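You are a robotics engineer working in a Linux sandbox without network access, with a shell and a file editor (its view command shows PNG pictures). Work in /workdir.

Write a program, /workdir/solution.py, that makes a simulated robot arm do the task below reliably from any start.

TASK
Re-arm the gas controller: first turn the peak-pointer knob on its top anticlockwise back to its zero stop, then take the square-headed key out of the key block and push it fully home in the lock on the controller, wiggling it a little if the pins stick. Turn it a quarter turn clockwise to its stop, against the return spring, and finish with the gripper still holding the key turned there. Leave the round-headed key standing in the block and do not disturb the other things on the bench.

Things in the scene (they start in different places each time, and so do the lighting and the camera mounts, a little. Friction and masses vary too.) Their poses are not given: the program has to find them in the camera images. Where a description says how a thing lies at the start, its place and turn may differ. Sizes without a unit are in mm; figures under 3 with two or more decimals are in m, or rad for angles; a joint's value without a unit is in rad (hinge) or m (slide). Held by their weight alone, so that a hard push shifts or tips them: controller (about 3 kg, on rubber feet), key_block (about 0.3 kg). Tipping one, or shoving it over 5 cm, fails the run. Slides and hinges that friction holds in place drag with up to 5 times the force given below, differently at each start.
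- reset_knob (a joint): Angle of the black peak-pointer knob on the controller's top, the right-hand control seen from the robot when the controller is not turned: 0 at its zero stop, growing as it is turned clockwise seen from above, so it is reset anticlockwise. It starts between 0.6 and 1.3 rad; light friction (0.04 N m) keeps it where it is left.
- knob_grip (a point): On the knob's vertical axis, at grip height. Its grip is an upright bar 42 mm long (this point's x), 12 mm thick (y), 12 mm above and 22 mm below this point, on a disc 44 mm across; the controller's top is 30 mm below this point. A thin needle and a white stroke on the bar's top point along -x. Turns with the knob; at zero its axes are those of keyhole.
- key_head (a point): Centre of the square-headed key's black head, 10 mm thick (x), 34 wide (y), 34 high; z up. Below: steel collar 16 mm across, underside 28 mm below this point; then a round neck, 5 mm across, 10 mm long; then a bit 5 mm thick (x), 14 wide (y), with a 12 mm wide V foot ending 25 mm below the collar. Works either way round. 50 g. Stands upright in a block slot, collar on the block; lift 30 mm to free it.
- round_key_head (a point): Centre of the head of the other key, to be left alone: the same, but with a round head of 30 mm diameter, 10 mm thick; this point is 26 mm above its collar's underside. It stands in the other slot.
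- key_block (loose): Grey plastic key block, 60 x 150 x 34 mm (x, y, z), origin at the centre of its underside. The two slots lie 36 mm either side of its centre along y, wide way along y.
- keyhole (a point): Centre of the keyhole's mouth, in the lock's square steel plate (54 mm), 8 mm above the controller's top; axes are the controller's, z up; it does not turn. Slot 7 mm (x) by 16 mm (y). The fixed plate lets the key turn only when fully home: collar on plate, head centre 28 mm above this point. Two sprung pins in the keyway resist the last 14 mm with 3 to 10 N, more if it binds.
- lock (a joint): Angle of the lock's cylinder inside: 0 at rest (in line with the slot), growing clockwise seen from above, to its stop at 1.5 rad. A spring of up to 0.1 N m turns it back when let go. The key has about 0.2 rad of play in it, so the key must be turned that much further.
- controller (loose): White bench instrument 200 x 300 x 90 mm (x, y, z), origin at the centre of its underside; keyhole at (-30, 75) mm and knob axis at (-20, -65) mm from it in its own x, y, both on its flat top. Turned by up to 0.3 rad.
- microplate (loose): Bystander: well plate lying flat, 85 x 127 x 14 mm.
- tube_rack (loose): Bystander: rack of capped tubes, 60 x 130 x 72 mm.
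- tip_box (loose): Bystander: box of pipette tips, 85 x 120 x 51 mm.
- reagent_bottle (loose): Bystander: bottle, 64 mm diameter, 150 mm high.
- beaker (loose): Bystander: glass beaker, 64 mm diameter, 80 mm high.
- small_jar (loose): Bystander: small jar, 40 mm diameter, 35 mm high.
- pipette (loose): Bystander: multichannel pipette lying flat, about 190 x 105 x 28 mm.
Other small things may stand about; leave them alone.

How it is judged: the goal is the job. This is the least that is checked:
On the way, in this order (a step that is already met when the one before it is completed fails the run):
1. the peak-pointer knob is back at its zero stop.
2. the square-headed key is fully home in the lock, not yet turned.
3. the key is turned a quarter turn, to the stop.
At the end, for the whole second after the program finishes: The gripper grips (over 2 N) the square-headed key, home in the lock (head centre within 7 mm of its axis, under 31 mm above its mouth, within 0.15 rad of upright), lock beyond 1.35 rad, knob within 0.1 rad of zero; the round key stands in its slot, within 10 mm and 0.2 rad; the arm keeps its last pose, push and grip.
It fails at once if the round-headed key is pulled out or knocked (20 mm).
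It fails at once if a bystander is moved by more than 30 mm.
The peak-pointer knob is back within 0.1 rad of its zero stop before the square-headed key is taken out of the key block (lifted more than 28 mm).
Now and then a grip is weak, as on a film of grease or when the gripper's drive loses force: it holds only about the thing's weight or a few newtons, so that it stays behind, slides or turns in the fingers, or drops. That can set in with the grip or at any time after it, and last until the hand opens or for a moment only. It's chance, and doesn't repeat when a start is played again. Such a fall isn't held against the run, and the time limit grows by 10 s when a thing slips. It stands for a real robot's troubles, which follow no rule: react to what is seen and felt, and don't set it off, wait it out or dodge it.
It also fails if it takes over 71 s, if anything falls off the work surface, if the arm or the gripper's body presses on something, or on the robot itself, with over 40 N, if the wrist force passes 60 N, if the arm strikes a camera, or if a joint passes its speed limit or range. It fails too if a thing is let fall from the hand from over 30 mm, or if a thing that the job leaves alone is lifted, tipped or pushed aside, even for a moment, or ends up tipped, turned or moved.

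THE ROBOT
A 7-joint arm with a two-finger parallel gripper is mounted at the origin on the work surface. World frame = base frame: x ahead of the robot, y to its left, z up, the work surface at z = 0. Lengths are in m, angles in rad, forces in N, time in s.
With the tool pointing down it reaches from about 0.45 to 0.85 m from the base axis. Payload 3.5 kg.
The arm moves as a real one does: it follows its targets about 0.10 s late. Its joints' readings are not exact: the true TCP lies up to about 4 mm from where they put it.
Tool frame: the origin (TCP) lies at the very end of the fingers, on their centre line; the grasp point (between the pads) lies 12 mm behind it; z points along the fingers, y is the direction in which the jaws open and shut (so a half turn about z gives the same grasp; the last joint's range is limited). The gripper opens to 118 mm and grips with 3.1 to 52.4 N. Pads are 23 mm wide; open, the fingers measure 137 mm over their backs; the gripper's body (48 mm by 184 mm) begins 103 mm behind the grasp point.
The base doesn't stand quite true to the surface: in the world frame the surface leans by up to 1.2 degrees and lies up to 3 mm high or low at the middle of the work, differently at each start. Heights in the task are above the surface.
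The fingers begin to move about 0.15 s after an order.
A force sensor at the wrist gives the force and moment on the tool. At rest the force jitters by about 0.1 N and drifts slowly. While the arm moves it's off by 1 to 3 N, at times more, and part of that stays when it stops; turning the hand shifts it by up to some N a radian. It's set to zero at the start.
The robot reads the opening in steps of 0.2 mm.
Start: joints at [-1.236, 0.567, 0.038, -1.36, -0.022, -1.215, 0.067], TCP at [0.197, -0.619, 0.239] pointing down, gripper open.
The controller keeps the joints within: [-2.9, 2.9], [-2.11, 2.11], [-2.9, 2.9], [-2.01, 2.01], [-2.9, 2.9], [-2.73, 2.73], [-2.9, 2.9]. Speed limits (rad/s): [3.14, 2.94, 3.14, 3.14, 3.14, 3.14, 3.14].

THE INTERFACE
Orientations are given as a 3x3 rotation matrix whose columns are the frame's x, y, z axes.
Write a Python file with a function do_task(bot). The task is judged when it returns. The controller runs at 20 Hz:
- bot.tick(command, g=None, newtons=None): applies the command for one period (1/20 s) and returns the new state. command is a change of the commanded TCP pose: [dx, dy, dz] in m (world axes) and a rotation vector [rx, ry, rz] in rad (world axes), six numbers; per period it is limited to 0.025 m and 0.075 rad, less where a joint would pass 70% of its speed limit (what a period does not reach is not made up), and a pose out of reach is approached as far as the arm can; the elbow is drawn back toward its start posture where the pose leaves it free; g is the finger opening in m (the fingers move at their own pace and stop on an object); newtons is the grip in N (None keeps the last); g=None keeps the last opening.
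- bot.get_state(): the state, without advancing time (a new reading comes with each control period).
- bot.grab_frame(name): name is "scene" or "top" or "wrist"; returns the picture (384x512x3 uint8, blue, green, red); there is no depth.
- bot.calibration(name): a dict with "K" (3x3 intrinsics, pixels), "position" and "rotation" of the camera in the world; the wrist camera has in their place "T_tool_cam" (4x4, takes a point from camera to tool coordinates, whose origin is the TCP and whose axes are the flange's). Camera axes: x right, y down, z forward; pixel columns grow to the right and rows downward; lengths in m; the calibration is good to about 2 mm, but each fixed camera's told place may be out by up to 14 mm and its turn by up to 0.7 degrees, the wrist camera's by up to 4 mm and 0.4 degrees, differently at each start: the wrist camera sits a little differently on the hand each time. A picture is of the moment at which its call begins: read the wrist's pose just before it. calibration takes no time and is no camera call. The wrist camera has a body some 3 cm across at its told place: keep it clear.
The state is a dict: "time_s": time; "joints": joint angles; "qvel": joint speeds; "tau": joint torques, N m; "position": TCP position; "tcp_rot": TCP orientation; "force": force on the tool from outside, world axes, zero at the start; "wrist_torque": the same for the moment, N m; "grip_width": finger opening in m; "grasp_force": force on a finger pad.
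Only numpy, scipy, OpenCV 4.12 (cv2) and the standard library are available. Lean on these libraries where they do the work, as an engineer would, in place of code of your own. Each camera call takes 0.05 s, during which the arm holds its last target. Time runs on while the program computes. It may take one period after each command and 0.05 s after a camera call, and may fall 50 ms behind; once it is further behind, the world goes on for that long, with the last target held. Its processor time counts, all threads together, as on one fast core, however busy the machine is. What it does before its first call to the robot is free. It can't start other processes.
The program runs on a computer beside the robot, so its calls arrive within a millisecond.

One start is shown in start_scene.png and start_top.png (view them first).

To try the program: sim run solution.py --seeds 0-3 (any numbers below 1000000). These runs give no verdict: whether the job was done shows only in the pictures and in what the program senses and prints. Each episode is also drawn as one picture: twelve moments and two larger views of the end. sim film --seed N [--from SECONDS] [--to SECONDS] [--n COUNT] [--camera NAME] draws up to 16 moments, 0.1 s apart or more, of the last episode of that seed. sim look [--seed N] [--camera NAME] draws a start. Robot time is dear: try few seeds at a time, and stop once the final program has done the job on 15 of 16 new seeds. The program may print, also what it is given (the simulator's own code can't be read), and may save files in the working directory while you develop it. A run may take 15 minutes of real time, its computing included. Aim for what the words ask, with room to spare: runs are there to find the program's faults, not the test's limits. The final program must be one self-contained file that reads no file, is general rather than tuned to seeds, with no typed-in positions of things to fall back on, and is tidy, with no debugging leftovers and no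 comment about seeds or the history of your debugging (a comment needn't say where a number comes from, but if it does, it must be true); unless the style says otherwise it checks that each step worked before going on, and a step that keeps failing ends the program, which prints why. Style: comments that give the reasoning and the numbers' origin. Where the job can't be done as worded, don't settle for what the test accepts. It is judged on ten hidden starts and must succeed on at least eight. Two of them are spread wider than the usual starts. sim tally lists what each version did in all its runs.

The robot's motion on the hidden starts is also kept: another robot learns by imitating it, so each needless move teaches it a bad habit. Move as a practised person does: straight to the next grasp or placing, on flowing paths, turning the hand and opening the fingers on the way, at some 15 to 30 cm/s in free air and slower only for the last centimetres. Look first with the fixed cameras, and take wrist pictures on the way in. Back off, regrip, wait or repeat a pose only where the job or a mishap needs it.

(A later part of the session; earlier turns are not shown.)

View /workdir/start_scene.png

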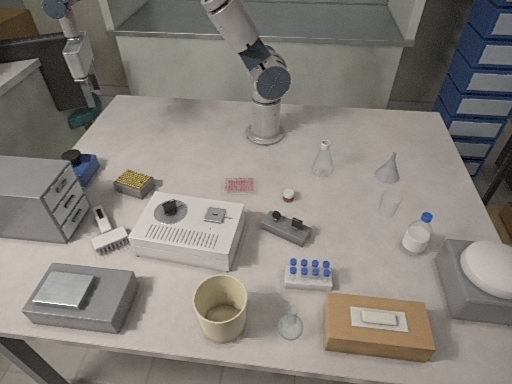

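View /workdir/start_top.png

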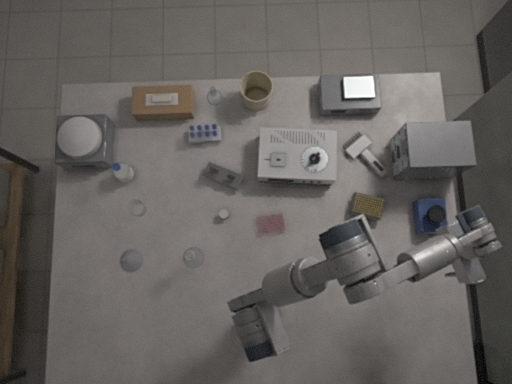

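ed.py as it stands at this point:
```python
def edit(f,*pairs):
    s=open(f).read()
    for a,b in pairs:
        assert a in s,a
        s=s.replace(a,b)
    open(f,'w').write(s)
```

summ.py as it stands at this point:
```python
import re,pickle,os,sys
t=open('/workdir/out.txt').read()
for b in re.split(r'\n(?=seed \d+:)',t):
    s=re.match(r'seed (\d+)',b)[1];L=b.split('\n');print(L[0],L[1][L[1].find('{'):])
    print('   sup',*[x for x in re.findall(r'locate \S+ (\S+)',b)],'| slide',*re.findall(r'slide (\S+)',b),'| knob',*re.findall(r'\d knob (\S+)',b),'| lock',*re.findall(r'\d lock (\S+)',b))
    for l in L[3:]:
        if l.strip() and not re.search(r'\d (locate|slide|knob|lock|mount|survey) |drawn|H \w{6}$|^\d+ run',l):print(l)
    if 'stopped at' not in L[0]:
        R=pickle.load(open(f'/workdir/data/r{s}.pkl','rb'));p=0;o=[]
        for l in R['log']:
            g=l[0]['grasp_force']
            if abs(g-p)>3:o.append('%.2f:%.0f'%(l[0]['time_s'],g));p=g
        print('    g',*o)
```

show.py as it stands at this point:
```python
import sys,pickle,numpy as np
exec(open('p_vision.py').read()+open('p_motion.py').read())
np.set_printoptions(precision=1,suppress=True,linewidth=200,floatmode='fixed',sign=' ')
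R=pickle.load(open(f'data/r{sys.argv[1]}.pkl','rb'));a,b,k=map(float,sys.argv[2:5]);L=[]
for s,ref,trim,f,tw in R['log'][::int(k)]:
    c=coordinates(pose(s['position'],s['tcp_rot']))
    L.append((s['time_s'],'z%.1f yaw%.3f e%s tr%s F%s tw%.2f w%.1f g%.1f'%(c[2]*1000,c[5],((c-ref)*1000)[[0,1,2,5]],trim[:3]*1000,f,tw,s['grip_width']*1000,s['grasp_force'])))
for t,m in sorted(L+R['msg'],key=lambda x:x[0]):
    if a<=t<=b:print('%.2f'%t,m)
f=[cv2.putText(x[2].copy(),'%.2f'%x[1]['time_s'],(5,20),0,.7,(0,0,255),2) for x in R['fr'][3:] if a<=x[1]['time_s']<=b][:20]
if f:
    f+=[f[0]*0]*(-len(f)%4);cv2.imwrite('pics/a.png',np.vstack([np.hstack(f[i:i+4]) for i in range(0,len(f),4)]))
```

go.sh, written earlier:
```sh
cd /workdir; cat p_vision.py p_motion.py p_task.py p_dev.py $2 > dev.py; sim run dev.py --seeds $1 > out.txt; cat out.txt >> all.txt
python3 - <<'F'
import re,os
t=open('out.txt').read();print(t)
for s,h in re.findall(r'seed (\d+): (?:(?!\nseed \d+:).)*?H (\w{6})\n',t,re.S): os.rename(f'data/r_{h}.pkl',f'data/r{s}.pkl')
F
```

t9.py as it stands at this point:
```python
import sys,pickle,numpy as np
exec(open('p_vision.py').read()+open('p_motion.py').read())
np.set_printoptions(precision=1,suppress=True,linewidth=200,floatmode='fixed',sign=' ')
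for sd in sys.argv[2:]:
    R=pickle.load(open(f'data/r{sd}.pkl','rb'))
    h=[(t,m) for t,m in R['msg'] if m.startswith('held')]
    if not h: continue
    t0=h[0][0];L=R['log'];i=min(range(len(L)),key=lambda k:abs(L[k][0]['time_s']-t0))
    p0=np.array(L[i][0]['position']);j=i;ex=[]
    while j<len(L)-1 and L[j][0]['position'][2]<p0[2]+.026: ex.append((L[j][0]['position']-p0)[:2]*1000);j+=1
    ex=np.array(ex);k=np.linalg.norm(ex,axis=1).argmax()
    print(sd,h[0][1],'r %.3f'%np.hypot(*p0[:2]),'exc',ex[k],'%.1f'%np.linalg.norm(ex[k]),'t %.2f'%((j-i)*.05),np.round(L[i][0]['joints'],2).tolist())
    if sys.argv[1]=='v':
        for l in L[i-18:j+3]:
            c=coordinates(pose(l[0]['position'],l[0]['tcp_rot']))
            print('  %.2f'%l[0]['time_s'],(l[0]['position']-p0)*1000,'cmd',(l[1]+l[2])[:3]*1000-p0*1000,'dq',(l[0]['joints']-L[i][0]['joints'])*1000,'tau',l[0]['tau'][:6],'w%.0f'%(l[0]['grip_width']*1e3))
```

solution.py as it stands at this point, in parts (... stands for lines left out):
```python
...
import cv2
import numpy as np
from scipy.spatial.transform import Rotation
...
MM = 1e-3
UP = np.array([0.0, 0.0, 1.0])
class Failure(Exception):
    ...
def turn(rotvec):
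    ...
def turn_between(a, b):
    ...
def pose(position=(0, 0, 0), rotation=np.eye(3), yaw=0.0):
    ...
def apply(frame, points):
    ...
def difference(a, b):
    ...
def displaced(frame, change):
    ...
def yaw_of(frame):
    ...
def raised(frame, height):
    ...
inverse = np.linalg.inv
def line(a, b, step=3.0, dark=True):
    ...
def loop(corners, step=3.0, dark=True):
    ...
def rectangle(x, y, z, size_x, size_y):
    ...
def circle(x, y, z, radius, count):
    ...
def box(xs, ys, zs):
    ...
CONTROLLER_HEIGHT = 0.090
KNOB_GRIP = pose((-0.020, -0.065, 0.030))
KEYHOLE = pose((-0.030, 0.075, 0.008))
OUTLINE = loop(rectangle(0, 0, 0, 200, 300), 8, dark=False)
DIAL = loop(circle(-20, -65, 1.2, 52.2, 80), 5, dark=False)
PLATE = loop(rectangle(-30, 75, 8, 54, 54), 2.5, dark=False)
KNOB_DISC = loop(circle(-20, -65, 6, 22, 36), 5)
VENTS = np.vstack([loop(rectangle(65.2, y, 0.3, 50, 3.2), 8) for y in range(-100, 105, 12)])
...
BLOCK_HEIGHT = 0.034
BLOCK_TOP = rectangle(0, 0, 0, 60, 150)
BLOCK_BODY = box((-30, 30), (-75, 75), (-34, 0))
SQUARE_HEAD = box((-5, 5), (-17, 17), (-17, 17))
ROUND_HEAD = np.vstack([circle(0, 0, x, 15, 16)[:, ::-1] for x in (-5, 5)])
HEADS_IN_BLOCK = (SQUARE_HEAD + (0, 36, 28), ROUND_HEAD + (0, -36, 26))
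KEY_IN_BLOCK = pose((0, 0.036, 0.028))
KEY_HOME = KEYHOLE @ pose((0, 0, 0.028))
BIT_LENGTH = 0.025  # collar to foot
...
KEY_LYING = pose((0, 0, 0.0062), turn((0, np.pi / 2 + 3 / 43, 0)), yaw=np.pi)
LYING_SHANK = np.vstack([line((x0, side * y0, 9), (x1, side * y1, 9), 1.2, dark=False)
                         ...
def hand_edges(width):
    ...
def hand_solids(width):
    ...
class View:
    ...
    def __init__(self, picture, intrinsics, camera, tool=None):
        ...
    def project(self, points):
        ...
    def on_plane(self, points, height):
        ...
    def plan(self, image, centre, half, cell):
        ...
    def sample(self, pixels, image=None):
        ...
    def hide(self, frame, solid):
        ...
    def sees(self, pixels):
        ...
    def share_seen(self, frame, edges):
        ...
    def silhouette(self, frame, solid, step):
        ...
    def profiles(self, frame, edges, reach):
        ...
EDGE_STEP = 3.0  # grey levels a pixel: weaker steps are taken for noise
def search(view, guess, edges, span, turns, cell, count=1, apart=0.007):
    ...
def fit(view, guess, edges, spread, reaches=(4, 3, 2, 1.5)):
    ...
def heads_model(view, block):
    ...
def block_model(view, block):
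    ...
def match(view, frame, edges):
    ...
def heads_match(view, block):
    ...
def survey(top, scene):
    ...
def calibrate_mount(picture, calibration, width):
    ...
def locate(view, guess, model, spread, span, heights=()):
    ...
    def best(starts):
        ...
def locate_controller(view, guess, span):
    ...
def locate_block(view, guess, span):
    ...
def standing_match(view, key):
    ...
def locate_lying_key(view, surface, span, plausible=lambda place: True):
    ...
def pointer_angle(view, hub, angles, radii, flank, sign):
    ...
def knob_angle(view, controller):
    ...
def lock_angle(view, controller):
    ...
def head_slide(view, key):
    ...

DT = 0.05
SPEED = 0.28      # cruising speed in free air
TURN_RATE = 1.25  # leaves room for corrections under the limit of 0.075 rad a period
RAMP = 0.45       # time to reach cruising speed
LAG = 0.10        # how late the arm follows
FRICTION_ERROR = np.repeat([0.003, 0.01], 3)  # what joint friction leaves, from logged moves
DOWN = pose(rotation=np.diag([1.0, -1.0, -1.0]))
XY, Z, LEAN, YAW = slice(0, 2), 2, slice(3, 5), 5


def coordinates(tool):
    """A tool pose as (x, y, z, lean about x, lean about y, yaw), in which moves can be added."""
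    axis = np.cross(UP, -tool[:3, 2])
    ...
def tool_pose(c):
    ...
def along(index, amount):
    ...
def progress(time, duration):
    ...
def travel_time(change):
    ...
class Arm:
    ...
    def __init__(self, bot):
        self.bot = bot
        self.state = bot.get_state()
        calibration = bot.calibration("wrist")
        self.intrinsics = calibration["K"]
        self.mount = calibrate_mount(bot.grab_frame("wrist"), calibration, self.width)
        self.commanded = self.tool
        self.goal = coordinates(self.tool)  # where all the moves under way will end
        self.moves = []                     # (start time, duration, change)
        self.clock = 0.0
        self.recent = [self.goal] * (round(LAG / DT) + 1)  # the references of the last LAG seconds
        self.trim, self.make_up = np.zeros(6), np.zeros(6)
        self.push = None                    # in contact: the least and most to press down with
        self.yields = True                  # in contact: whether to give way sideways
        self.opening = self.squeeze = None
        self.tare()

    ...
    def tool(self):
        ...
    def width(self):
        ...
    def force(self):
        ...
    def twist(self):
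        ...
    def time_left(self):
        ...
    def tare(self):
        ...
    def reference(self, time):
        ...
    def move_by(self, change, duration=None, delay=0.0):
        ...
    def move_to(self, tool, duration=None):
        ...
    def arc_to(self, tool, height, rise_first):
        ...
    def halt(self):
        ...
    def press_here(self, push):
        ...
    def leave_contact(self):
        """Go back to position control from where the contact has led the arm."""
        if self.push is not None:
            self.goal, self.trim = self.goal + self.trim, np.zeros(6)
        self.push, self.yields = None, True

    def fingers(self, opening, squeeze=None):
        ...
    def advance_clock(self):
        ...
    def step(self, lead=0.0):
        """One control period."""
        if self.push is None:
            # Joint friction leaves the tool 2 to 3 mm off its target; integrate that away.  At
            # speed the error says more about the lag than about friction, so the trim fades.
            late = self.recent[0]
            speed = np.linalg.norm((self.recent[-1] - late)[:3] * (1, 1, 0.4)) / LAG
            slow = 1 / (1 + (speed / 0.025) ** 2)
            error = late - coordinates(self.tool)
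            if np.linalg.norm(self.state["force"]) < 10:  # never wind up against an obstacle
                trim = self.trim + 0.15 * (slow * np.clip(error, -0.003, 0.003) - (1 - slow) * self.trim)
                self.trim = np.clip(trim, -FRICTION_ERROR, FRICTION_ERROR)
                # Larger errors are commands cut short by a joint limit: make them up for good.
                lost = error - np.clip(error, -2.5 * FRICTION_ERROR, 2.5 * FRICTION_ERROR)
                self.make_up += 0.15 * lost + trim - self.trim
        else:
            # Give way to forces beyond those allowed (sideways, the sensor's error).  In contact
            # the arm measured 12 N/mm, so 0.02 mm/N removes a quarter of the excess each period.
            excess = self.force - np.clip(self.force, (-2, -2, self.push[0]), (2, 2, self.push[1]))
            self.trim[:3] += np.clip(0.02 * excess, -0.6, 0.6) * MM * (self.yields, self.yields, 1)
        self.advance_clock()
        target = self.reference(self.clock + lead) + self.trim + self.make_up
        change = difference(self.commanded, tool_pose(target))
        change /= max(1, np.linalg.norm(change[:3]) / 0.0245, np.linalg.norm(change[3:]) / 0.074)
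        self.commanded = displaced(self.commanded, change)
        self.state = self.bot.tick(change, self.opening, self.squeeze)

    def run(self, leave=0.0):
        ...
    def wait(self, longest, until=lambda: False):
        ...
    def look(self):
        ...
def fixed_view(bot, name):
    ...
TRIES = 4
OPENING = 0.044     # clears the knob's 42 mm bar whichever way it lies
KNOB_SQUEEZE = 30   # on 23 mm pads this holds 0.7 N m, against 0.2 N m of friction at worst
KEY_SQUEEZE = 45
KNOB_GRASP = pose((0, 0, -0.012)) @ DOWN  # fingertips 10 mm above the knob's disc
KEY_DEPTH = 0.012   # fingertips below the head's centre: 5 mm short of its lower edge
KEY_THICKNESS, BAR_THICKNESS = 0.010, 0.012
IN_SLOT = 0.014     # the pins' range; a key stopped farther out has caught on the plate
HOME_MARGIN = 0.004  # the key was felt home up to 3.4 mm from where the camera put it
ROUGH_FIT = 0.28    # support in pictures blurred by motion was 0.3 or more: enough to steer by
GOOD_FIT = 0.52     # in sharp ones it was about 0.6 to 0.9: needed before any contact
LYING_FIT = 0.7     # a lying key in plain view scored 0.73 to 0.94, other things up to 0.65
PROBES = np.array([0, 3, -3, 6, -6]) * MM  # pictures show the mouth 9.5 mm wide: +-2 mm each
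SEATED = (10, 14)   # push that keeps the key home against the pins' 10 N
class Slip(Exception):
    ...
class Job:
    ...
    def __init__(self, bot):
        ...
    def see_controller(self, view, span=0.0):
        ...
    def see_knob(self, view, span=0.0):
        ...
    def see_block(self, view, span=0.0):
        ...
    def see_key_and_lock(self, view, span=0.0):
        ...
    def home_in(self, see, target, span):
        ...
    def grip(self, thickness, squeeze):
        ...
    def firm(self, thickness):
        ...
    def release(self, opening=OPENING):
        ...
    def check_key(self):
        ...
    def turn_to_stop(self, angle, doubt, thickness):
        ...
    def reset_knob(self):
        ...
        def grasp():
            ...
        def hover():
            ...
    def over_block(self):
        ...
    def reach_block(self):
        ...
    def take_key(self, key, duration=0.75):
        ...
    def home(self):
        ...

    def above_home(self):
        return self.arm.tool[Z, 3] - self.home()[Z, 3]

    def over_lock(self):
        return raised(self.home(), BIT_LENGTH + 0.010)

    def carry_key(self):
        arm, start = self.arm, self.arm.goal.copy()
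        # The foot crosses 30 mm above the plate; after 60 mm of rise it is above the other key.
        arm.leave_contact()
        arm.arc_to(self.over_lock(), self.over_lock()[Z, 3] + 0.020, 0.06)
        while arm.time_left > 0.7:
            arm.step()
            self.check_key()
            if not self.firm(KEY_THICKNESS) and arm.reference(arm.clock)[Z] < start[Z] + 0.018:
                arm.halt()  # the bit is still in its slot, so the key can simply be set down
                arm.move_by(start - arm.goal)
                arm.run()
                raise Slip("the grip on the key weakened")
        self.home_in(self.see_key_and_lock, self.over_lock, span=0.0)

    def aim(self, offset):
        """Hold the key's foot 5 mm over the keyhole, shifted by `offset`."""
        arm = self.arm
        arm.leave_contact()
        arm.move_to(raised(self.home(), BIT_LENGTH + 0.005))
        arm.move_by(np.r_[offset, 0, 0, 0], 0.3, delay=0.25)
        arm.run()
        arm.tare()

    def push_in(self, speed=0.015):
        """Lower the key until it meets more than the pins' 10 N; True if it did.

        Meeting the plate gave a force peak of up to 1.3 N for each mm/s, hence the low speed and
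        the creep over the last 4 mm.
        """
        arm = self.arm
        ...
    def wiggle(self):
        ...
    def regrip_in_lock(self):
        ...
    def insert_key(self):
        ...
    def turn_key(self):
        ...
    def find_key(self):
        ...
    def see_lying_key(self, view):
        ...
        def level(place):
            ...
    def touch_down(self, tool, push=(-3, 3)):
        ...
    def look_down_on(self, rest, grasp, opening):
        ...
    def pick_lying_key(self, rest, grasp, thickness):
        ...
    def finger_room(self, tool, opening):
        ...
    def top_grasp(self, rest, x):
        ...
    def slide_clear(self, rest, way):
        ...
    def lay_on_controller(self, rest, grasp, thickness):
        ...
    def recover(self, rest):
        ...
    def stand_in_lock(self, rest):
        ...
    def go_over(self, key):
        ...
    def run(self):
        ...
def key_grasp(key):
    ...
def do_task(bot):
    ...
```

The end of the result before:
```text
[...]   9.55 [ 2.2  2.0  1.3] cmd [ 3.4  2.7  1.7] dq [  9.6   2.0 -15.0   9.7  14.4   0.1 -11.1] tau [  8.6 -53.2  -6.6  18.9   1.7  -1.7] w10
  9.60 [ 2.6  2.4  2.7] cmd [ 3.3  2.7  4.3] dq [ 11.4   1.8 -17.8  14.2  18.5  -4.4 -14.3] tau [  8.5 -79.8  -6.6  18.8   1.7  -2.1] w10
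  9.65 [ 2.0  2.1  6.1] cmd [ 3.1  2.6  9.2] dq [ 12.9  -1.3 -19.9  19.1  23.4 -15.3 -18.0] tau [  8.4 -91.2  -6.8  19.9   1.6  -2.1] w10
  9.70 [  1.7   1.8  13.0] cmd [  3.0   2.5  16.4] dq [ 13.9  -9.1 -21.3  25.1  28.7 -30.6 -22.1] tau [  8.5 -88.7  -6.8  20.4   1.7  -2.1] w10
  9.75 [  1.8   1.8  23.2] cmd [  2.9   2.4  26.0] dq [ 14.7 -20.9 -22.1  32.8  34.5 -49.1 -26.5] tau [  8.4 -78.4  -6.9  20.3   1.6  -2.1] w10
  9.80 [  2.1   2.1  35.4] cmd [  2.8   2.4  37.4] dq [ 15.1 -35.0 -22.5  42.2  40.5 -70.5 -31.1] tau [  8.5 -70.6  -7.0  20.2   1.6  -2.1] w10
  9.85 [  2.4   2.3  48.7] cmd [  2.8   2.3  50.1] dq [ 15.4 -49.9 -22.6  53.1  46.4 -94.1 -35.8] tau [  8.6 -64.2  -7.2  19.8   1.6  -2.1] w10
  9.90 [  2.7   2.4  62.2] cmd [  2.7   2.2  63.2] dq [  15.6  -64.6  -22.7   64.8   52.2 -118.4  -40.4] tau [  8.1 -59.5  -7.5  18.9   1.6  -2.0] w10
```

```bash
cd /workdir && cp solution.py v16_solution.bak && cp p_motion.py p_motion.bak && cp p_task.py p_task.bak && python3 - <<'E'
from ed import edit
edit('p_motion.py',
("""        self.opening = self.squeeze = None
""","""        self.plumb = None                   # in contact: a place to stay exactly above instead
        self.opening = self.squeeze = None
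"""),
("""DOWN = pose(""","""SIDE_GAIN = 0.3   # share of a sideways error removed each period: 47 degrees of margin at this LAG
DOWN = pose("""),
("""                trim = self.trim + 0.15 * (slow * np.clip(error, -0.003, 0.003) - (1 - slow) * self.trim)
""","""                gain = np.repeat([SIDE_GAIN, 0.15], [2, 4]) * slow
                trim = self.trim * (1 - 0.15 * (1 - slow)) + gain * np.clip(error, -0.003, 0.003)
"""),
("""        else:
            # Give way""","""        elif self.plumb is not None:
            self.trim[XY] += SIDE_GAIN * (self.plumb - self.tool[XY, 3])
        else:
            # Give way"""),
("self.push, self.yields = None, True","self.push, self.yields, self.plumb = None, True, None"))
edit('p_task.py',
("""    def carry_key(self):
        arm, start = self.arm, self.arm.goal.copy()
        # The foot crosses 30 mm above the plate; after 60 mm of rise it is above the other key.
        arm.leave_contact()
        arm.arc_to(self.over_lock(), self.over_lock()[Z, 3] + 0.020, 0.06)
        while arm.time_left > 0.7:
            arm.step()
            self.check_key()
            if not self.firm(KEY_THICKNESS) and arm.reference(arm.clock)[Z] < start[Z] + 0.018:
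                arm.halt()  # the bit is still in its slot, so the key can simply be set down
                arm.move_by(start - arm.goal)
                arm.run()
                raise Slip("the grip on the key weakened")
""","""    def carry_key(self):
        \"\"\"Draw the key straight out of its slot and take it over the lock.

        As the joints reverse they come unstuck one by one, which swung the hand up to 6 mm aside
        in the first 7 mm of a brisk lift.  The light block follows without a force to feel, so
        that stretch is taken gently and the hand is steered over the slot until the bit is out.
        \"\"\"
        arm, start, clear = self.arm, self.arm.goal.copy(), self.arm.tool[Z, 3] + BIT_LENGTH
        arm.plumb = arm.tool[XY, 3]
        arm.move_by(along(Z, 0.008), 0.7)
        arm.run(leave=0.35)
        # The foot crosses 30 mm above the plate; after 60 mm of rise in all it is above the other key.
        arm.arc_to(self.over_lock(), self.over_lock()[Z, 3] + 0.020, 0.052)
        while arm.moves and arm.tool[Z, 3] < clear:
            if not self.firm(KEY_THICKNESS) and arm.reference(arm.clock)[Z] < start[Z] + 0.018:
                arm.halt()  # the bit is still in its slot, so the key can simply be set down
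                arm.move_by(start - arm.goal)
                arm.run()
                raise Slip("the grip on the key weakened")
            arm.step()
        arm.leave_contact()
        arm.move_to(self.over_lock(), arm.time_left)  # sheds the steering offset on the way
        while arm.time_left > 0.7:
            arm.step()
            self.check_key()
"""))
E
bash go.sh 14,22,24,10 >/dev/null; python3 summ.py; python3 t9.py n 10 14; python3 t9.py v 22 24 | cut -c1-75; sim tally | tail -2
```

```text
seed 14: ran (17.29 s, 0.19 s of it while the program computed) {'wrist_N': 25.58, 'joint_speed': 0.61}
   sup 0.892 0.833 0.784 0.589 0.652 0.896 0.844 0.878 | slide 0.0 0.0 0.5 | knob 1.065 1.086 -0.001 | lock 1.514
    9.54 held 0.255 0.438 -11.765
    13.59 home [0.71 0.09 1.5 ] [-2.58  0.96 16.79]
    15.84 end True -1.816 [-3.11 -0.53 10.41] 0.366
    done: the knob is at zero and the key is held at its stop
    g 4.49:30 6.19:0 9.54:45
seed 22: ran (19.09 s, 0.14 s of it while the program computed) {'wrist_N': 37.14, 'joint_speed': 0.4}
   sup 0.877 0.864 0.878 0.654 0.692 0.818 0.808 0.809 | slide 2.5 2.5 2.0 | knob 1.16 1.11 0.002 | lock 1.514
    9.14 held 1.863 1.049 -13.071
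    the grip on the key weakened
    9.74 SLIP
    10.99 held -0.161 -0.467 -11.488
    15.44 home [ 0.68 -0.68  1.  ] [-3.92 -2.05 23.17]
    17.64 end True -1.813 [-4.93 -2.34 11.56] 0.315
    done: the knob is at zero and the key is held at its stop
    g 3.89:30 5.59:0 9.14:45 9.34:34 9.39:15 9.94:0 10.99:45
seed 24: ran (17.55 s, 0.15 s of it while the program computed) {'wrist_N': 26.98, 'joint_speed': 0.35}
   sup 0.839 0.835 0.814 0.806 0.793 0.73 0.789 0.759 | slide 1.5 1.5 1.5 | knob 0.869 0.889 0.038 | lock 1.517
    9.40 held 1.476 1.624 -12.859
    13.90 home [0.51 0.08 1.44] [-1.    1.18 15.79]
    16.10 end True -1.804 [-1.44  5.14 12.35] 0.379
    done: the knob is at zero and the key is held at its stop
    g 4.05:29 5.60:0 9.40:45
seed 10: ran (19.04 s, 0.14 s of it while the program computed) {'wrist_N': 27.54, 'joint_speed': 0.36}
   sup 0.876 0.901 0.847 0.66 0.751 0.813 0.832 0.86 | slide -1.5 -1.5 -2.0 | knob 1.22 1.215 -0.009 | lock 1.514
    9.94 held -0.049 -1.134 -11.475
    15.39 home [-0.49 -1.77 -2.13] [-2.65  3.1  17.79]
    17.59 end True -1.805 [-3.7   3.65 19.12] 0.347
    done: the knob is at zero and the key is held at its stop
    g 3.69:30 5.49:0 9.94:45
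10 held -0.049 -1.134 -11.475 r 0.603 exc [ 1.3  0.8] 1.5 t 0.75 [0.44, 0.66, 0.27, -1.74, -0.22, -0.78, -1.41]
14 held 0.255 0.438 -11.765 r 0.433 exc [-3.5 -2.3] 4.2 t 0.75 [0.9, 0.7, -0.63, -2.0, 0.69, -0.64, -1.57]
22 held 1.863 1.049 -13.071 r 0.445 exc [ 2.3  1.9] 3.0 t 2.55 [0.76, 0.64,
  8.24 [  3.1   3.2  57.6] cmd [  1.3   0.1  52.3] dq [ -84.2 -159.2  137.9
  8.29 [  3.3   3.4  53.2] cmd [  1.2   0.2  48.1] dq [ -74.4 -146.8  123.7
  8.34 [  3.3   3.5  49.4] cmd [  0.9   0.3  44.3] dq [ -63.8 -135.2  108.5
  8.39 [  3.3   3.6  45.6] cmd [  0.6   0.4  40.5] dq [ -53.7 -123.9   93.9
  8.44 [  3.3   3.7  41.4] cmd [  0.5   0.3  36.4] dq [ -44.8 -111.7   80.3
  8.49 [  3.3   3.9  36.5] cmd [  0.4   0.3  31.4] dq [ -36.6  -97.7   66.8
  8.54 [  3.3   4.0  30.9] cmd [  0.4   0.3  25.7] dq [ -28.9  -82.1   53.8
  8.59 [  3.3   4.0  24.9] cmd [  0.4   0.3  19.7] dq [-22.2 -65.8  41.8   
  8.64 [  3.2   3.9  19.1] cmd [  0.4   0.3  14.0] dq [-16.6 -50.1  31.6   
  8.69 [  3.1   3.8  13.9] cmd [ 0.3  0.2  8.9] dq [-12.3 -36.4  23.5   4.7
  8.74 [ 2.9  3.7  9.8] cmd [ 0.1  0.0  4.9] dq [ -9.1 -25.6  17.4   4.7 -3
  8.79 [ 2.5  3.2  6.7] cmd [-0.1 -0.3  1.9] dq [ -6.8 -17.6  12.7   3.7 -2
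  8.84 [ 1.8  2.4  4.4] cmd [-0.4 -0.7  0.0] dq [ -4.9 -12.0   8.7   2.3 -1
  8.89 [ 1.1  1.5  3.0] cmd [-0.5 -0.9 -1.0] dq [-3.3 -8.1  4.9  1.2 -5.9 -
  8.94 [ 0.7  0.7  2.1] cmd [-0.5 -0.9 -1.3] dq [-2.1 -5.5  2.0  0.4 -2.1 -
  8.99 [ 0.5  0.1  1.5] cmd [-0.2 -0.6 -1.5] dq [-1.5 -3.7  0.4 -0.1 -0.5 -
  9.04 [ 0.4 -0.1  1.0] cmd [ 0.0 -0.1 -1.5] dq [-1.1 -2.4  0.1 -0.1 -0.0 -
  9.09 [ 0.1 -0.1  0.4] cmd [ 0.3  0.4 -1.5] dq [-0.6 -1.1  0.0 -0.1 -0.0 -
  9.14 [ 0.0  0.0  0.0] cmd [ 0.3  0.4 -1.5] dq [ 0.0  0.0  0.0  0.0  0.0  
  9.19 [-0.1 -0.0 -0.1] cmd [ 0.3  0.4 -1.5] dq [ 0.7  0.5 -0.5  0.0 -0.0 -
  9.24 [-0.1 -0.0 -0.1] cmd [ 0.4  0.4 -1.5] dq [ 1.0  0.6 -0.8  0.0  0.0  
  9.29 [-0.1 -0.0 -0.1] cmd [ 0.4  0.4 -1.5] dq [ 1.2  0.6 -0.9  0.0 -0.0  
  9.34 [-0.2 -0.1 -0.2] cmd [ 0.4  0.4 -1.4] dq [ 1.3  0.7 -1.0 -0.1 -0.0  
  9.39 [-0.2 -0.1 -0.1] cmd [ 0.5  0.5 -1.1] dq [ 1.6  0.7 -1.2 -0.1 -0.0  
  9.44 [-0.2 -0.1 -0.0] cmd [ 0.5  0.5 -0.5] dq [ 2.1  0.7 -1.7 -0.1 -0.0  
  9.49 [-0.1 -0.3  0.1] cmd [ 0.6  0.5  0.3] dq [ 3.0  0.7 -2.9 -0.1 -0.0  
  9.54 [-0.8 -0.6  0.4] cmd [ 0.6  0.6  2.5] dq [ 4.1  0.7 -4.4 -0.1 -0.0 -
  9.59 [-1.5 -0.8  0.5] cmd [ 0.9  0.8  2.5] dq [ 4.8  0.7 -5.5 -0.1 -0.0 -
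  9.64 [-1.5 -0.7  0.6] cmd [ 1.3  1.0  2.3] dq [ 4.9  0.7 -5.6  0.1 -0.0 -
  9.69 [-0.9 -0.4  0.8] cmd [ 1.8  1.2  1.2] dq [ 4.9  0.7 -5.6  1.2 -0.0 -
  9.74 [-0.2 -0.0  1.0] cmd [ 2.1  1.3 -0.3] dq [ 4.9  0.8 -5.6  2.4 -0.0 -
  9.79 [ 0.4  0.2  0.9] cmd [ 2.1  1.4 -1.5] dq [ 4.9  1.5 -5.6  3.6 -0.0 -
  9.84 [ 0.8  0.3  0.7] cmd [ 2.0  1.3 -1.5] dq [ 4.9  2.4 -5.6  4.5 -0.0 -
  9.89 [ 1.0  0.4  0.5] cmd [ 1.7  1.2 -1.5] dq [ 4.9  3.1 -5.6  5.1 -0.0 -
  9.94 [ 1.2  0.4  0.3] cmd [ 1.4  1.1 -1.5] dq [ 4.9  3.7 -5.6  5.5 -0.0 -
  9.99 [ 1.2  0.4  0.0] cmd [ 1.5  1.4 -1.4] dq [ 4.9  4.5 -5.6  5.7 -0.0 -
  10.04 [ 1.1  0.3 -0.2] cmd [ 1.5  1.7 -1.3] dq [ 4.9  5.1 -5.6  5.7 -0.0 
  10.09 [ 1.1  0.3 -0.3] cmd [ 1.6  2.1 -1.1] dq [ 4.9  5.4 -5.6  5.9  0.4 
  10.14 [ 1.2  0.7 -0.3] cmd [ 1.7  2.3 -1.3] dq [ 4.9  5.4 -5.6  6.2  2.0 
  10.19 [ 1.4  1.0 -0.3] cmd [ 1.8  2.4 -1.4] dq [ 4.9  5.4 -5.6  6.4  3.1 
  10.24 [ 1.5  1.3 -0.3] cmd [ 1.8  2.5 -1.4] dq [ 4.9  5.4 -5.6  6.6  3.9 
  10.29 [ 1.5  1.4 -0.3] cmd [ 1.8  2.5 -1.3] dq [ 4.9  5.4 -5.6  6.7  4.6 
  10.34 [ 1.5  1.6 -0.3] cmd [ 1.7  2.5 -1.1] dq [ 4.9  5.4 -5.6  6.7  5.5 
  10.39 [ 1.4  1.8 -0.3] cmd [ 1.7  2.4 -0.9] dq [ 4.9  5.4 -5.6  6.7  6.4 
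  10.44 [ 1.4  1.9 -0.3] cmd [ 1.7  2.4 -0.5] dq [ 4.9  5.4 -5.6  6.7  7.3 
  10.49 [ 1.4  2.1 -0.4] cmd [ 1.7  2.3 -0.1] dq [ 4.9  5.4 -5.6  6.7  8.0 
  10.54 [ 1.3  2.3 -0.4] cmd [ 1.7  2.1  0.2] dq [ 5.1  5.4 -5.6  6.7  8.7 
  10.59 [ 1.2  2.6 -0.3] cmd [ 1.8  2.0  0.6] dq [ 5.9  5.4 -6.0  6.7  9.3 
  10.64 [ 1.3  2.3 -0.1] cmd [ 1.8  1.7  0.9] dq [ 6.8  5.4 -7.5  6.7  9.7 
  10.69 [ 1.5  1.8  0.2] cmd [ 1.8  1.5  1.2] dq [ 7.6  5.4 -9.4  6.7 10.0 
  10.74 [ 1.7  1.3  0.4] cmd [ 1.8  1.5  1.3] dq [  8.3   5.4 -11.0   6.7  
  10.79 [ 1.8  1.0  0.6] cmd [ 1.7  1.6  1.4] dq [  8.9   5.3 -12.3   6.7  
  10.84 [ 1.9  1.0  0.7] cmd [ 1.6  1.7  1.5] dq [  9.5   5.3 -13.0   6.7  
  10.89 [ 1.9  1.1  0.9] cmd [ 1.4  1.9  1.6] dq [ 10.1   4.9 -13.5   6.7  
  10.94 [ 2.0  1.4  1.3] cmd [ 1.3  2.1  1.6] dq [ 10.7   4.1 -13.7   6.7  
  10.99 [ 1.9  1.7  1.6] cmd [ 1.3  2.1  1.6] dq [ 11.2   3.4 -13.8   6.6  
  11.04 [ 2.1  1.9  1.9] cmd [ 1.3  2.1  1.6] dq [ 11.5   2.8 -13.8   6.7  
  11.09 [ 2.1  2.1  2.0] cmd [ 1.2  2.0  1.6] dq [ 11.6   2.4 -13.8   6.7  
  11.14 [ 2.1  2.1  2.2] cmd [ 1.2  1.9  1.6] dq [ 11.8   2.1 -14.0   6.7  
  11.19 [ 2.3  1.9  2.4] cmd [ 1.1  1.8  1.7] dq [ 12.0   1.7 -14.6   6.7  
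  11.24 [ 2.2  1.8  2.8] cmd [ 1.0  1.7  2.1] dq [ 12.3   1.0 -15.5   6.7  
  11.29 [ 1.8  1.7  3.4] cmd [ 0.9  1.7  2.6] dq [ 12.9  -0.1 -16.4   6.7  
  11.34 [ 1.5  1.8  4.2] cmd [ 0.9  1.7  3.5] dq [ 13.8  -1.5 -17.7   6.7  
  11.39 [ 1.0  1.8  5.2] cmd [ 1.0  1.7  4.5] dq [ 15.0  -3.3 -19.2   6.7  
  11.44 [ 0.4  1.9  6.2] cmd [ 1.3  1.7  5.6] dq [ 16.3  -5.2 -20.9   6.8  
  11.49 [ 0.3  1.9  7.7] cmd [ 1.8  1.6  6.9] dq [ 17.8  -7.3 -23.0   8.3  
  11.54 [  0.5   1.8  10.1] cmd [ 2.3  1.6  8.9] dq [ 20.0 -10.4 -26.1  10.
  11.59 [  0.9   1.6  13.8] cmd [  2.7   1.5  12.4] dq [ 23.6 -15.2 -31.2  
  11.64 [  1.3   1.4  19.3] cmd [  3.0   1.6  17.7] dq [ 29.0 -22.9 -38.9  
  11.69 [  1.7   1.3  27.0] cmd [  3.2   1.7  25.2] dq [ 36.8 -33.7 -49.3  
  11.74 [  2.1   1.2  36.8] cmd [  3.2   1.7  34.9] dq [ 46.9 -47.7 -62.1  
  11.79 [  2.4   1.3  48.4] cmd [  3.1   1.7  46.3] dq [  58.8  -64.3  -76.
24 held 1.476 1.624 -12.859 r 0.679 exc [ 1.5  1.2] 1.9 t 0.75 [0.48, 0.74,
  8.50 [ 1.3 -0.7 50.1] cmd [  1.7   0.9  49.8] dq [-66.2 -68.8 105.3   5.9
  8.55 [ 2.7 -0.4 47.6] cmd [  2.0   1.5  47.0] dq [-62.3 -63.7  99.1   8.7
  8.60 [  3.1   0.1  44.8] cmd [  2.0   1.8  44.2] dq [-58.5 -58.8  92.7  1
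  8.65 [  3.1   0.7  41.5] cmd [  1.8   1.9  41.0] dq [-54.4 -54.0  86.2  1
  8.70 [  3.5   1.4  37.8] cmd [  1.7   1.9  37.0] dq [-49.9 -48.7  79.2  1
  8.75 [  4.4   2.4  33.7] cmd [  1.6   1.8  32.0] dq [-45.1 -42.7  71.9  1
  8.80 [  5.5   3.3  28.9] cmd [  1.4   1.7  26.3] dq [-40.3 -35.7  64.4  1
  8.85 [  5.6   3.5  23.0] cmd [  1.3   1.5  20.2] dq [-35.6 -28.2  56.9   
  8.90 [  4.5   3.0  16.6] cmd [  1.1   1.3  14.4] dq [-31.2 -20.7  49.6   
  8.95 [  3.3   2.2  10.8] cmd [ 0.9  1.2  9.4] dq [-27.0 -14.1  42.7   1.1
  9.00 [ 2.3  1.6  6.2] cmd [ 0.8  1.0  5.4] dq [-23.1  -8.8  36.4  -1.8 -2
  9.05 [ 1.7  1.2  3.2] cmd [ 0.7  1.0  2.7] dq [-19.6  -5.3  30.7  -3.4 -2
  9.10 [ 1.3  1.0  1.7] cmd [ 0.7  1.0  1.2] dq [-16.4  -3.3  25.6  -3.9 -2
  9.15 [ 1.0  0.8  1.1] cmd [ 0.9  1.1  0.6] dq [-13.4  -2.7  20.9  -3.9 -1
  9.20 [ 0.5  0.6  0.9] cmd [ 1.1  1.2  0.5] dq [-10.5  -2.6  16.5  -3.9 -1
  9.25 [-0.0  0.2  0.8] cmd [ 1.5  1.4  0.5] dq [-7.7 -2.6 12.2 -3.9 -9.8  
  9.30 [-0.6 -0.1  0.5] cmd [ 2.0  1.8  0.5] dq [-5.0 -2.3  8.1 -3.9 -6.4  
  9.35 [-1.0 -0.4 -0.1] cmd [ 2.7  2.2  0.5] dq [-2.4 -1.3  4.0 -3.3 -2.9  
  9.40 [ 0.0  0.0  0.0] cmd [ 2.7  2.2  0.5] dq [ 0.0  0.0  0.0  0.0  0.0  
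  9.45 [ 0.8  0.7  0.0] cmd [ 2.7  2.2  0.5] dq [ 2.5  1.3 -3.8  3.3  3.8  
  9.50 [ 1.3  1.1  0.1] cmd [ 2.5  2.0  0.5] dq [ 4.9  2.3 -7.7  5.7  7.1  
  9.55 [ 1.5  1.2  0.2] cmd [ 2.1  1.6  0.6] dq [  7.3   2.7 -11.6   7.2  1
  9.60 [ 1.5  1.1  0.4] cmd [ 1.7  1.3  0.7] dq [  9.7   2.6 -15.4   8.1  1
  9.65 [ 1.2  0.9  0.4] cmd [ 1.2  0.9  1.0] dq [ 12.0   2.6 -19.2   8.4  1
  9.70 [ 0.7  0.6  0.3] cmd [ 0.9  0.7  1.6] dq [ 14.2   2.6 -23.0   8.4  2
  9.75 [ 0.3  0.3  0.3] cmd [ 0.6  0.5  2.4] dq [ 16.3   2.6 -26.6   8.4  2
  9.80 [-0.1  0.1  0.4] cmd [ 0.5  0.4  3.4] dq [ 18.3   2.3 -30.0   8.4  2
  9.85 [ 0.1  0.3  1.6] cmd [ 0.6  0.4  4.5] dq [ 20.3   0.9 -33.3   9.4  3
  9.90 [ 0.3  0.4  3.7] cmd [ 0.5  0.3  5.8] dq [ 22.2  -1.4 -36.3  11.3  3
  9.95 [ 0.2  0.2  6.7] cmd [ 0.4  0.2  7.9] dq [ 23.8  -5.0 -39.0  13.7  3
  10.00 [ 0.1 -0.0 11.0] cmd [  0.4   0.1  11.5] dq [ 25.2 -10.2 -41.3  16.
  10.05 [-0.1 -0.2 17.2] cmd [  0.4   0.1  17.0] dq [ 26.3 -17.6 -43.0  21.
  10.10 [-0.1 -0.3 25.6] cmd [  0.4   0.2  24.7] dq [ 27.1 -27.4 -44.2  27.
  10.15 [ 0.1 -0.2 35.9] cmd [  0.4   0.2  34.5] dq [ 27.6 -39.2 -44.8  35.
  10.20 [ 0.3 -0.0 47.7] cmd [  0.5   0.3  45.9] dq [ 28.0 -52.3 -45.1  45.
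  10.25 [  0.6   0.2  60.3] cmd [  0.5   0.3  58.3] dq [  28.2  -66.0  -45.
version 16, solution.py as it stands: 16 runs, on seeds 100-115; peak wrist force 35 N, highest fall 0 mm, largest shift of a thing to be left alone 7 mm
version 17, dev.py: 4 runs, on seeds 10,14,22,24; peak wrist force 37 N, highest fall 0 mm, largest shift of a thing to be left alone 2 mm
```

```bash
cd /workdir && python3 t9.py v 14 | cut -c1-62 | tail -24; python3 show.py 10 10.5 15.6 3; python3 show.py 22 14.6 15.8 1
```

```text
  9.24 [ 1.0 -0.2  1.2] cmd [-0.6 -0.5 -0.4] dq [-11.3  -7.0  
  9.29 [ 0.9 -0.5  0.6] cmd [-0.8 -0.4 -1.1] dq [-9.2 -4.3  6.
  9.34 [ 0.7 -0.6  0.5] cmd [-0.9 -0.2 -1.3] dq [-6.8 -2.9  3.
  9.39 [ 0.6 -0.6  0.5] cmd [-1.0  0.1 -1.4] dq [-4.5 -2.1  1.
  9.44 [ 0.4 -0.5  0.4] cmd [-1.0  0.3 -1.5] dq [-2.6 -1.5  0.
  9.49 [ 0.2 -0.2  0.3] cmd [-1.0  0.5 -1.6] dq [-1.1 -0.8  0.
  9.54 [ 0.0  0.0  0.0] cmd [-1.0  0.5 -1.6] dq [ 0.0  0.0  0.
  9.59 [ 0.0 -0.0 -0.1] cmd [-1.0  0.5 -1.6] dq [ 0.7  0.6 -0.
  9.64 [ 0.0 -0.0 -0.1] cmd [-1.0  0.5 -1.6] dq [ 1.1  0.7 -0.
  9.69 [-0.0 -0.0 -0.1] cmd [-1.0  0.5 -1.6] dq [ 1.3  0.7 -1.
  9.74 [-0.0 -0.0 -0.0] cmd [-1.0  0.5 -1.4] dq [ 1.6  0.7 -1.
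  9.79 [-0.0 -0.1  0.0] cmd [-1.0  0.5 -1.1] dq [ 2.1  0.8 -1.
  9.84 [-0.0 -0.2  0.2] cmd [-1.0  0.6 -0.6] dq [ 2.8  0.8 -2.
  9.89 [ 0.1 -0.4  0.5] cmd [-1.0  0.6  0.3] dq [ 4.0  0.8 -4.
  9.94 [ 0.0 -0.6  0.9] cmd [-1.0  0.7  1.3] dq [ 5.5  0.8 -6.
  9.99 [-1.0 -1.1  1.3] cmd [-1.0  0.9  2.4] dq [ 7.4  0.8 -8.
  10.04 [-2.3 -1.8  2.2] cmd [-0.7  1.3  3.7] dq [  9.8   0.1 
  10.09 [-3.5 -2.3  4.3] cmd [-0.0  1.8  5.7] dq [ 13.4  -2.4 
  10.14 [-3.4 -2.0  8.2] cmd [ 1.0  2.5  9.1] dq [ 18.9  -7.2 
  10.19 [-2.3 -1.1 14.3] cmd [  2.0   3.1  14.4] dq [ 26.6 -14
  10.24 [-0.9 -0.3 22.4] cmd [  2.7   3.4  21.9] dq [ 36.8 -23
  10.29 [  0.5   0.5  32.4] cmd [  3.0   3.5  31.5] dq [ 49.3 
  10.34 [  1.4   0.9  43.9] cmd [  3.0   3.5  43.1] dq [  63.9
  10.39 [  1.8   1.1  56.7] cmd [  3.0   3.5  55.9] dq [  80.0
10.64 z79.6 yaw2.221 e[ 0.6  0.2  1.3 -0.6] tr[ 1.2  0.8  0.4] F[-0.7  0.0 -2.2] tw-0.00 w9.8 g45.0
10.79 z114.2 yaw2.221 e[-0.1 -0.3  1.8 -0.1] tr[-0.0 -0.0 -0.0] F[-1.0  0.4 -0.3] tw0.01 w9.8 g45.0
10.94 z151.1 yaw2.221 e[ 0.5  0.3  2.1  0.8] tr[-0.0 -0.0 -0.1] F[ 0.6  1.0 -0.9] tw0.00 w9.8 g45.0
11.09 z171.4 yaw2.214 e[-0.3  3.4  2.2  6.5] tr[-0.0 -0.0 -0.1] F[-1.6  1.4  0.3] tw0.01 w9.8 g45.0
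11.24 z174.9 yaw2.180 e[ 0.3  0.1  2.6  2.5] tr[-0.0 -0.0 -0.1] F[ 0.4  0.2 -0.3] tw0.01 w9.8 g45.0
11.39 z173.8 yaw2.137 e[ 0.3 -2.8  1.5 -1.8] tr[-0.0 -0.0 -0.0] F[-0.3  0.3 -0.7] tw0.01 w9.8 g45.0
11.54 z174.0 yaw2.099 e[ 0.4 -3.0  1.7 -2.3] tr[-0.0  0.0 -0.0] F[ 0.2  2.4 -1.0] tw0.01 w9.8 g45.0
11.69 z174.0 yaw2.061 e[ 0.3 -2.9  1.7 -2.3] tr[-0.0  0.0 -0.0] F[-1.1 -0.2 -1.1] tw0.01 w9.8 g45.0
11.84 z173.9 yaw2.022 e[ 0.2 -2.9  1.7 -2.3] tr[-0.0  0.0 -0.0] F[-0.4  0.9 -0.5] tw-0.00 w9.8 g45.0
11.99 z174.4 yaw1.984 e[-0.9 -3.0  2.2 -2.3] tr[-0.0  0.0 -0.0] F[ 0.3 -0.7 -1.0] tw0.01 w9.8 g45.0
12.14 z174.8 yaw1.946 e[-3.1 -3.1  2.6 -2.4] tr[ 0.0  0.0 -0.0] F[ 1.1 -0.7 -0.8] tw0.01 w9.8 g45.0
12.29 z175.0 yaw1.908 e[-1.7 -2.8  2.8 -2.4] tr[ 0.0  0.0 -0.0] F[-0.4 -1.9 -1.2] tw0.01 w9.8 g45.0
12.44 z174.9 yaw1.870 e[-1.8 -2.6  2.8 -2.6] tr[ 0.0  0.0 -0.0] F[-0.6 -0.5 -0.4] tw0.01 w9.8 g45.0
12.59 z174.9 yaw1.832 e[-1.9 -2.5  2.8 -2.7] tr[ 0.0  0.0 -0.0] F[-0.6  0.2 -0.9] tw0.01 w9.8 g45.0
12.74 z174.9 yaw1.794 e[-1.9 -2.4  2.9 -2.7] tr[ 0.0  0.0 -0.0] F[ 0.1  0.3 -0.4] tw0.02 w9.8 g45.0
12.89 slide -1.5 1.535
12.89 locate 0.0 0.813 [ 623.28 -285.     89.46   11.14    5.36] 0.159
12.94 z173.6 yaw1.744 e[-2.0 -3.1  2.3 -4.9] tr[ 0.0  0.0 -0.0] F[ 1.2 -2.3 -0.6] tw0.01 w9.8 g45.0
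13.09 z168.4 yaw1.726 e[-2.2 -2.0  1.7 -3.4] tr[ 0.1  0.1 -0.1] F[ 0.2 -0.7 -0.6] tw0.01 w9.8 g45.0
13.24 slide -1.5 1.367
13.24 locate 0.0 0.832 [ 623.06 -284.78   90.22   12.      4.34] 0.156
13.29 z158.4 yaw1.723 e[-0.1 -2.6  2.2 -4.7] tr[ 1.0  1.0 -0.3] F[ 0.0 -0.0 -1.2] tw-0.00 w9.8 g45.0
13.44 z153.3 yaw1.727 e[ 1.9 -0.8  2.1 -1.4] tr[-0.1  2.5 -1.3] F[-0.8  0.1 -0.1] tw0.01 w9.8 g45.0
13.59 z149.7 yaw1.726 e[-0.6  1.1 -0.6 -0.9] tr[-1.0  2.6 -1.8] F[-0.7 -0.2 -0.2] tw-0.00 w9.8 g45.0
13.74 z147.9 yaw1.726 e[-0.3  2.0 -0.2 -0.2] tr[-0.4  1.2 -1.5] F[-0.7  0.4  0.0] tw0.00 w9.8 g45.0
13.89 z143.5 yaw1.730 e[ 0.4  1.7 -0.5  3.3] tr[-0.4 -0.2 -1.3] F[-0.4  0.6 -0.5] tw0.01 w9.8 g45.0
14.04 z138.7 yaw1.731 e[ 0.3  1.2 -0.8  4.0] tr[-0.7 -1.4 -0.9] F[-1.1  0.2 -0.6] tw0.01 w9.8 g45.0
14.19 z134.7 yaw1.728 e[-0.3 -0.9 -0.3  1.3] tr[-0.7 -1.6 -0.6] F[-0.8 -0.2 -0.2] tw0.01 w9.8 g45.0
14.34 z130.4 yaw1.727 e[-0.4 -1.5 -0.1  0.5] tr[-0.7 -1.6 -0.6] F[-0.2  0.6  0.2] tw0.02 w9.8 g45.0
14.49 z125.9 yaw1.726 e[-0.4 -1.7 -0.1 -0.1] tr[-0.7 -1.6 -0.6] F[-0.2  0.2 -0.3] tw-0.00 w9.8 g45.0
14.64 z122.2 yaw1.726 e[-0.4 -1.9  0.1 -0.3] tr[-0.7 -1.6 -0.6] F[ 0.1  0.5  0.9] tw0.02 w9.8 g45.0
14.79 z120.0 yaw1.726 e[-0.4 -2.0  0.4 -0.4] tr[-0.7 -1.6 -0.6] F[-1.0  0.8  5.0] tw0.01 w9.8 g45.0
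14.94 z118.3 yaw1.726 e[-0.4 -2.0  0.4 -0.4] tr[-0.7 -1.6 -0.6] F[-0.5  0.5  3.7] tw-0.01 w9.8 g45.0
15.09 z116.0 yaw1.726 e[-0.5 -1.9 -0.1 -0.5] tr[-0.7 -1.6 -0.6] F[ 1.0  0.2  1.3] tw0.01 w9.8 g45.0
15.24 z113.9 yaw1.726 e[-0.6 -1.7 -0.2 -0.4] tr[-0.7 -1.6 -0.6] F[ 0.2  0.5  1.1] tw-0.00 w9.8 g45.0
15.39 z113.6 yaw1.726 e[-0.5 -1.8  1.3 -0.2] tr[-0.7 -1.6 -0.6] F[-2.6  3.1 17.8] tw-0.02 w9.8 g45.0
15.39 home [-0.49 -1.77 -2.13] [-2.65  3.1  17.79]
15.54 z113.6 yaw1.724 e[-0.5 -1.8 -0.1 -2.3] tr[-0.8 -1.5 -0.2] F[-3.3  3.5 21.1] tw0.01 w9.8 g45.0
14.64 z130.3 yaw1.454 e[ 0.5 -0.6  2.5 -0.6] tr[ 0.1  0.3  0.4] F[ 0.0 -2.4  0.8] tw-0.00 w9.8 g44.8
14.69 z129.2 yaw1.454 e[ 0.6 -0.6  2.9 -0.6] tr[ 0.1  0.3  0.4] F[-0.7 -2.4  0.7] tw-0.00 w9.8 g44.8
14.74 z128.2 yaw1.454 e[ 0.5 -0.6  3.3 -0.6] tr[ 0.1  0.3  0.4] F[-2.3 -2.4  3.5] tw-0.00 w9.8 g44.8
14.79 z127.1 yaw1.454 e[-0.1 -0.5  3.7 -0.7] tr[ 0.1  0.3  0.4] F[-4.1 -2.3  5.7] tw-0.02 w9.8 g44.8
14.84 z125.6 yaw1.454 e[-0.4 -0.5  3.6 -0.8] tr[ 0.1  0.3  0.4] F[-3.9 -2.5  3.8] tw-0.02 w9.8 g44.8
14.89 z123.8 yaw1.454 e[-0.6 -0.5  3.0 -0.8] tr[ 0.0  0.3  0.4] F[-4.7 -3.1  1.8] tw-0.01 w9.8 g44.8
14.94 z122.2 yaw1.454 e[-0.5 -0.5  2.4 -0.7] tr[-0.0  0.3  0.4] F[-3.5 -3.2  4.5] tw0.00 w9.8 g44.8
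14.99 z121.2 yaw1.454 e[ 0.2 -0.6  2.2 -0.6] tr[-0.1  0.3  0.4] F[-2.3 -3.0  5.0] tw-0.01 w9.8 g44.8
15.04 z120.4 yaw1.455 e[ 0.7 -0.6  2.0 -0.5] tr[-0.1  0.2  0.4] F[-1.7 -3.4  4.6] tw-0.01 w9.8 g44.8
15.09 z119.7 yaw1.455 e[ 0.8 -0.6  1.9 -0.4] tr[-0.1  0.2  0.4] F[-1.5 -3.6  4.4] tw-0.01 w9.8 g44.8
15.14 z119.0 yaw1.455 e[ 0.8 -0.6  1.7 -0.4] tr[-0.1  0.2  0.4] F[-0.8 -3.8  3.3] tw-0.01 w9.8 g44.8
15.19 z118.3 yaw1.455 e[ 0.7 -0.6  1.5 -0.4] tr[-0.1  0.1  0.4] F[-0.1 -4.3  2.9] tw-0.01 w9.8 g44.8
15.24 z117.6 yaw1.455 e[ 0.7 -0.6  1.4 -0.4] tr[-0.1  0.1  0.4] F[-0.2 -4.6  2.6] tw0.00 w9.8 g44.8
15.29 z116.9 yaw1.455 e[ 0.7 -0.6  1.4 -0.4] tr[-0.1  0.0  0.4] F[ 0.1 -4.5  2.4] tw0.00 w9.8 g44.8
15.34 z116.3 yaw1.455 e[ 0.6 -0.6  1.4 -0.4] tr[-0.1 -0.0  0.4] F[-0.0 -4.5  2.4] tw-0.00 w9.8 g44.8
15.39 z115.7 yaw1.455 e[ 0.6 -0.6  1.5 -0.3] tr[-0.1 -0.1  0.4] F[-0.6 -4.0 10.2] tw0.00 w9.8 g44.8
15.44 z115.6 yaw1.455 e[ 0.7 -0.7  1.9 -0.2] tr[-0.1 -0.1  0.4] F[-3.9 -2.0 23.2] tw-0.01 w9.8 g44.8
15.44 home [ 0.68 -0.68  1.  ] [-3.92 -2.05 23.17]
15.49 z115.5 yaw1.455 e[ 0.8 -0.7  0.8 -0.2] tr[-0.1 -0.1  0.6] F[-6.5 -0.4 32.8] tw-0.00 w9.8 g44.8
15.54 z115.3 yaw1.454 e[ 0.9 -0.8  0.7 -0.7] tr[-0.2 -0.1  0.9] F[-9.0  1.1 40.4] tw-0.01 w9.8 g44.8
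15.59 z115.4 yaw1.452 e[ 1.0 -0.8  0.7 -2.4] tr[-0.3 -0.1  1.5] F[-9.4  0.2 33.2] tw-0.00 w9.8 g44.8
15.64 z115.5 yaw1.445 e[ 1.0 -0.8  0.8 -4.8] tr[-0.5 -0.1  1.9] F[-8.5 -0.8 26.8] tw0.04 w9.8 g44.8
15.69 z115.5 yaw1.432 e[ 1.1 -0.8  0.8 -7.0] tr[-0.6 -0.1  2.1] F[-7.3 -1.8 25.6] tw0.05 w9.8 g44.8
15.74 z115.5 yaw1.411 e[ 1.0 -0.8  0.9 -7.6] tr[-0.7 -0.1  2.3] F[-5.9 -1.8 25.4] tw0.05 w9.8 g44.8
15.79 z115.6 yaw1.380 e[ 0.9 -0.9  0.9 -7.0] tr[-0.8 -0.1  2.6] F[-3.9 -0.8 18.1] tw0.05 w9.8 g44.8
```

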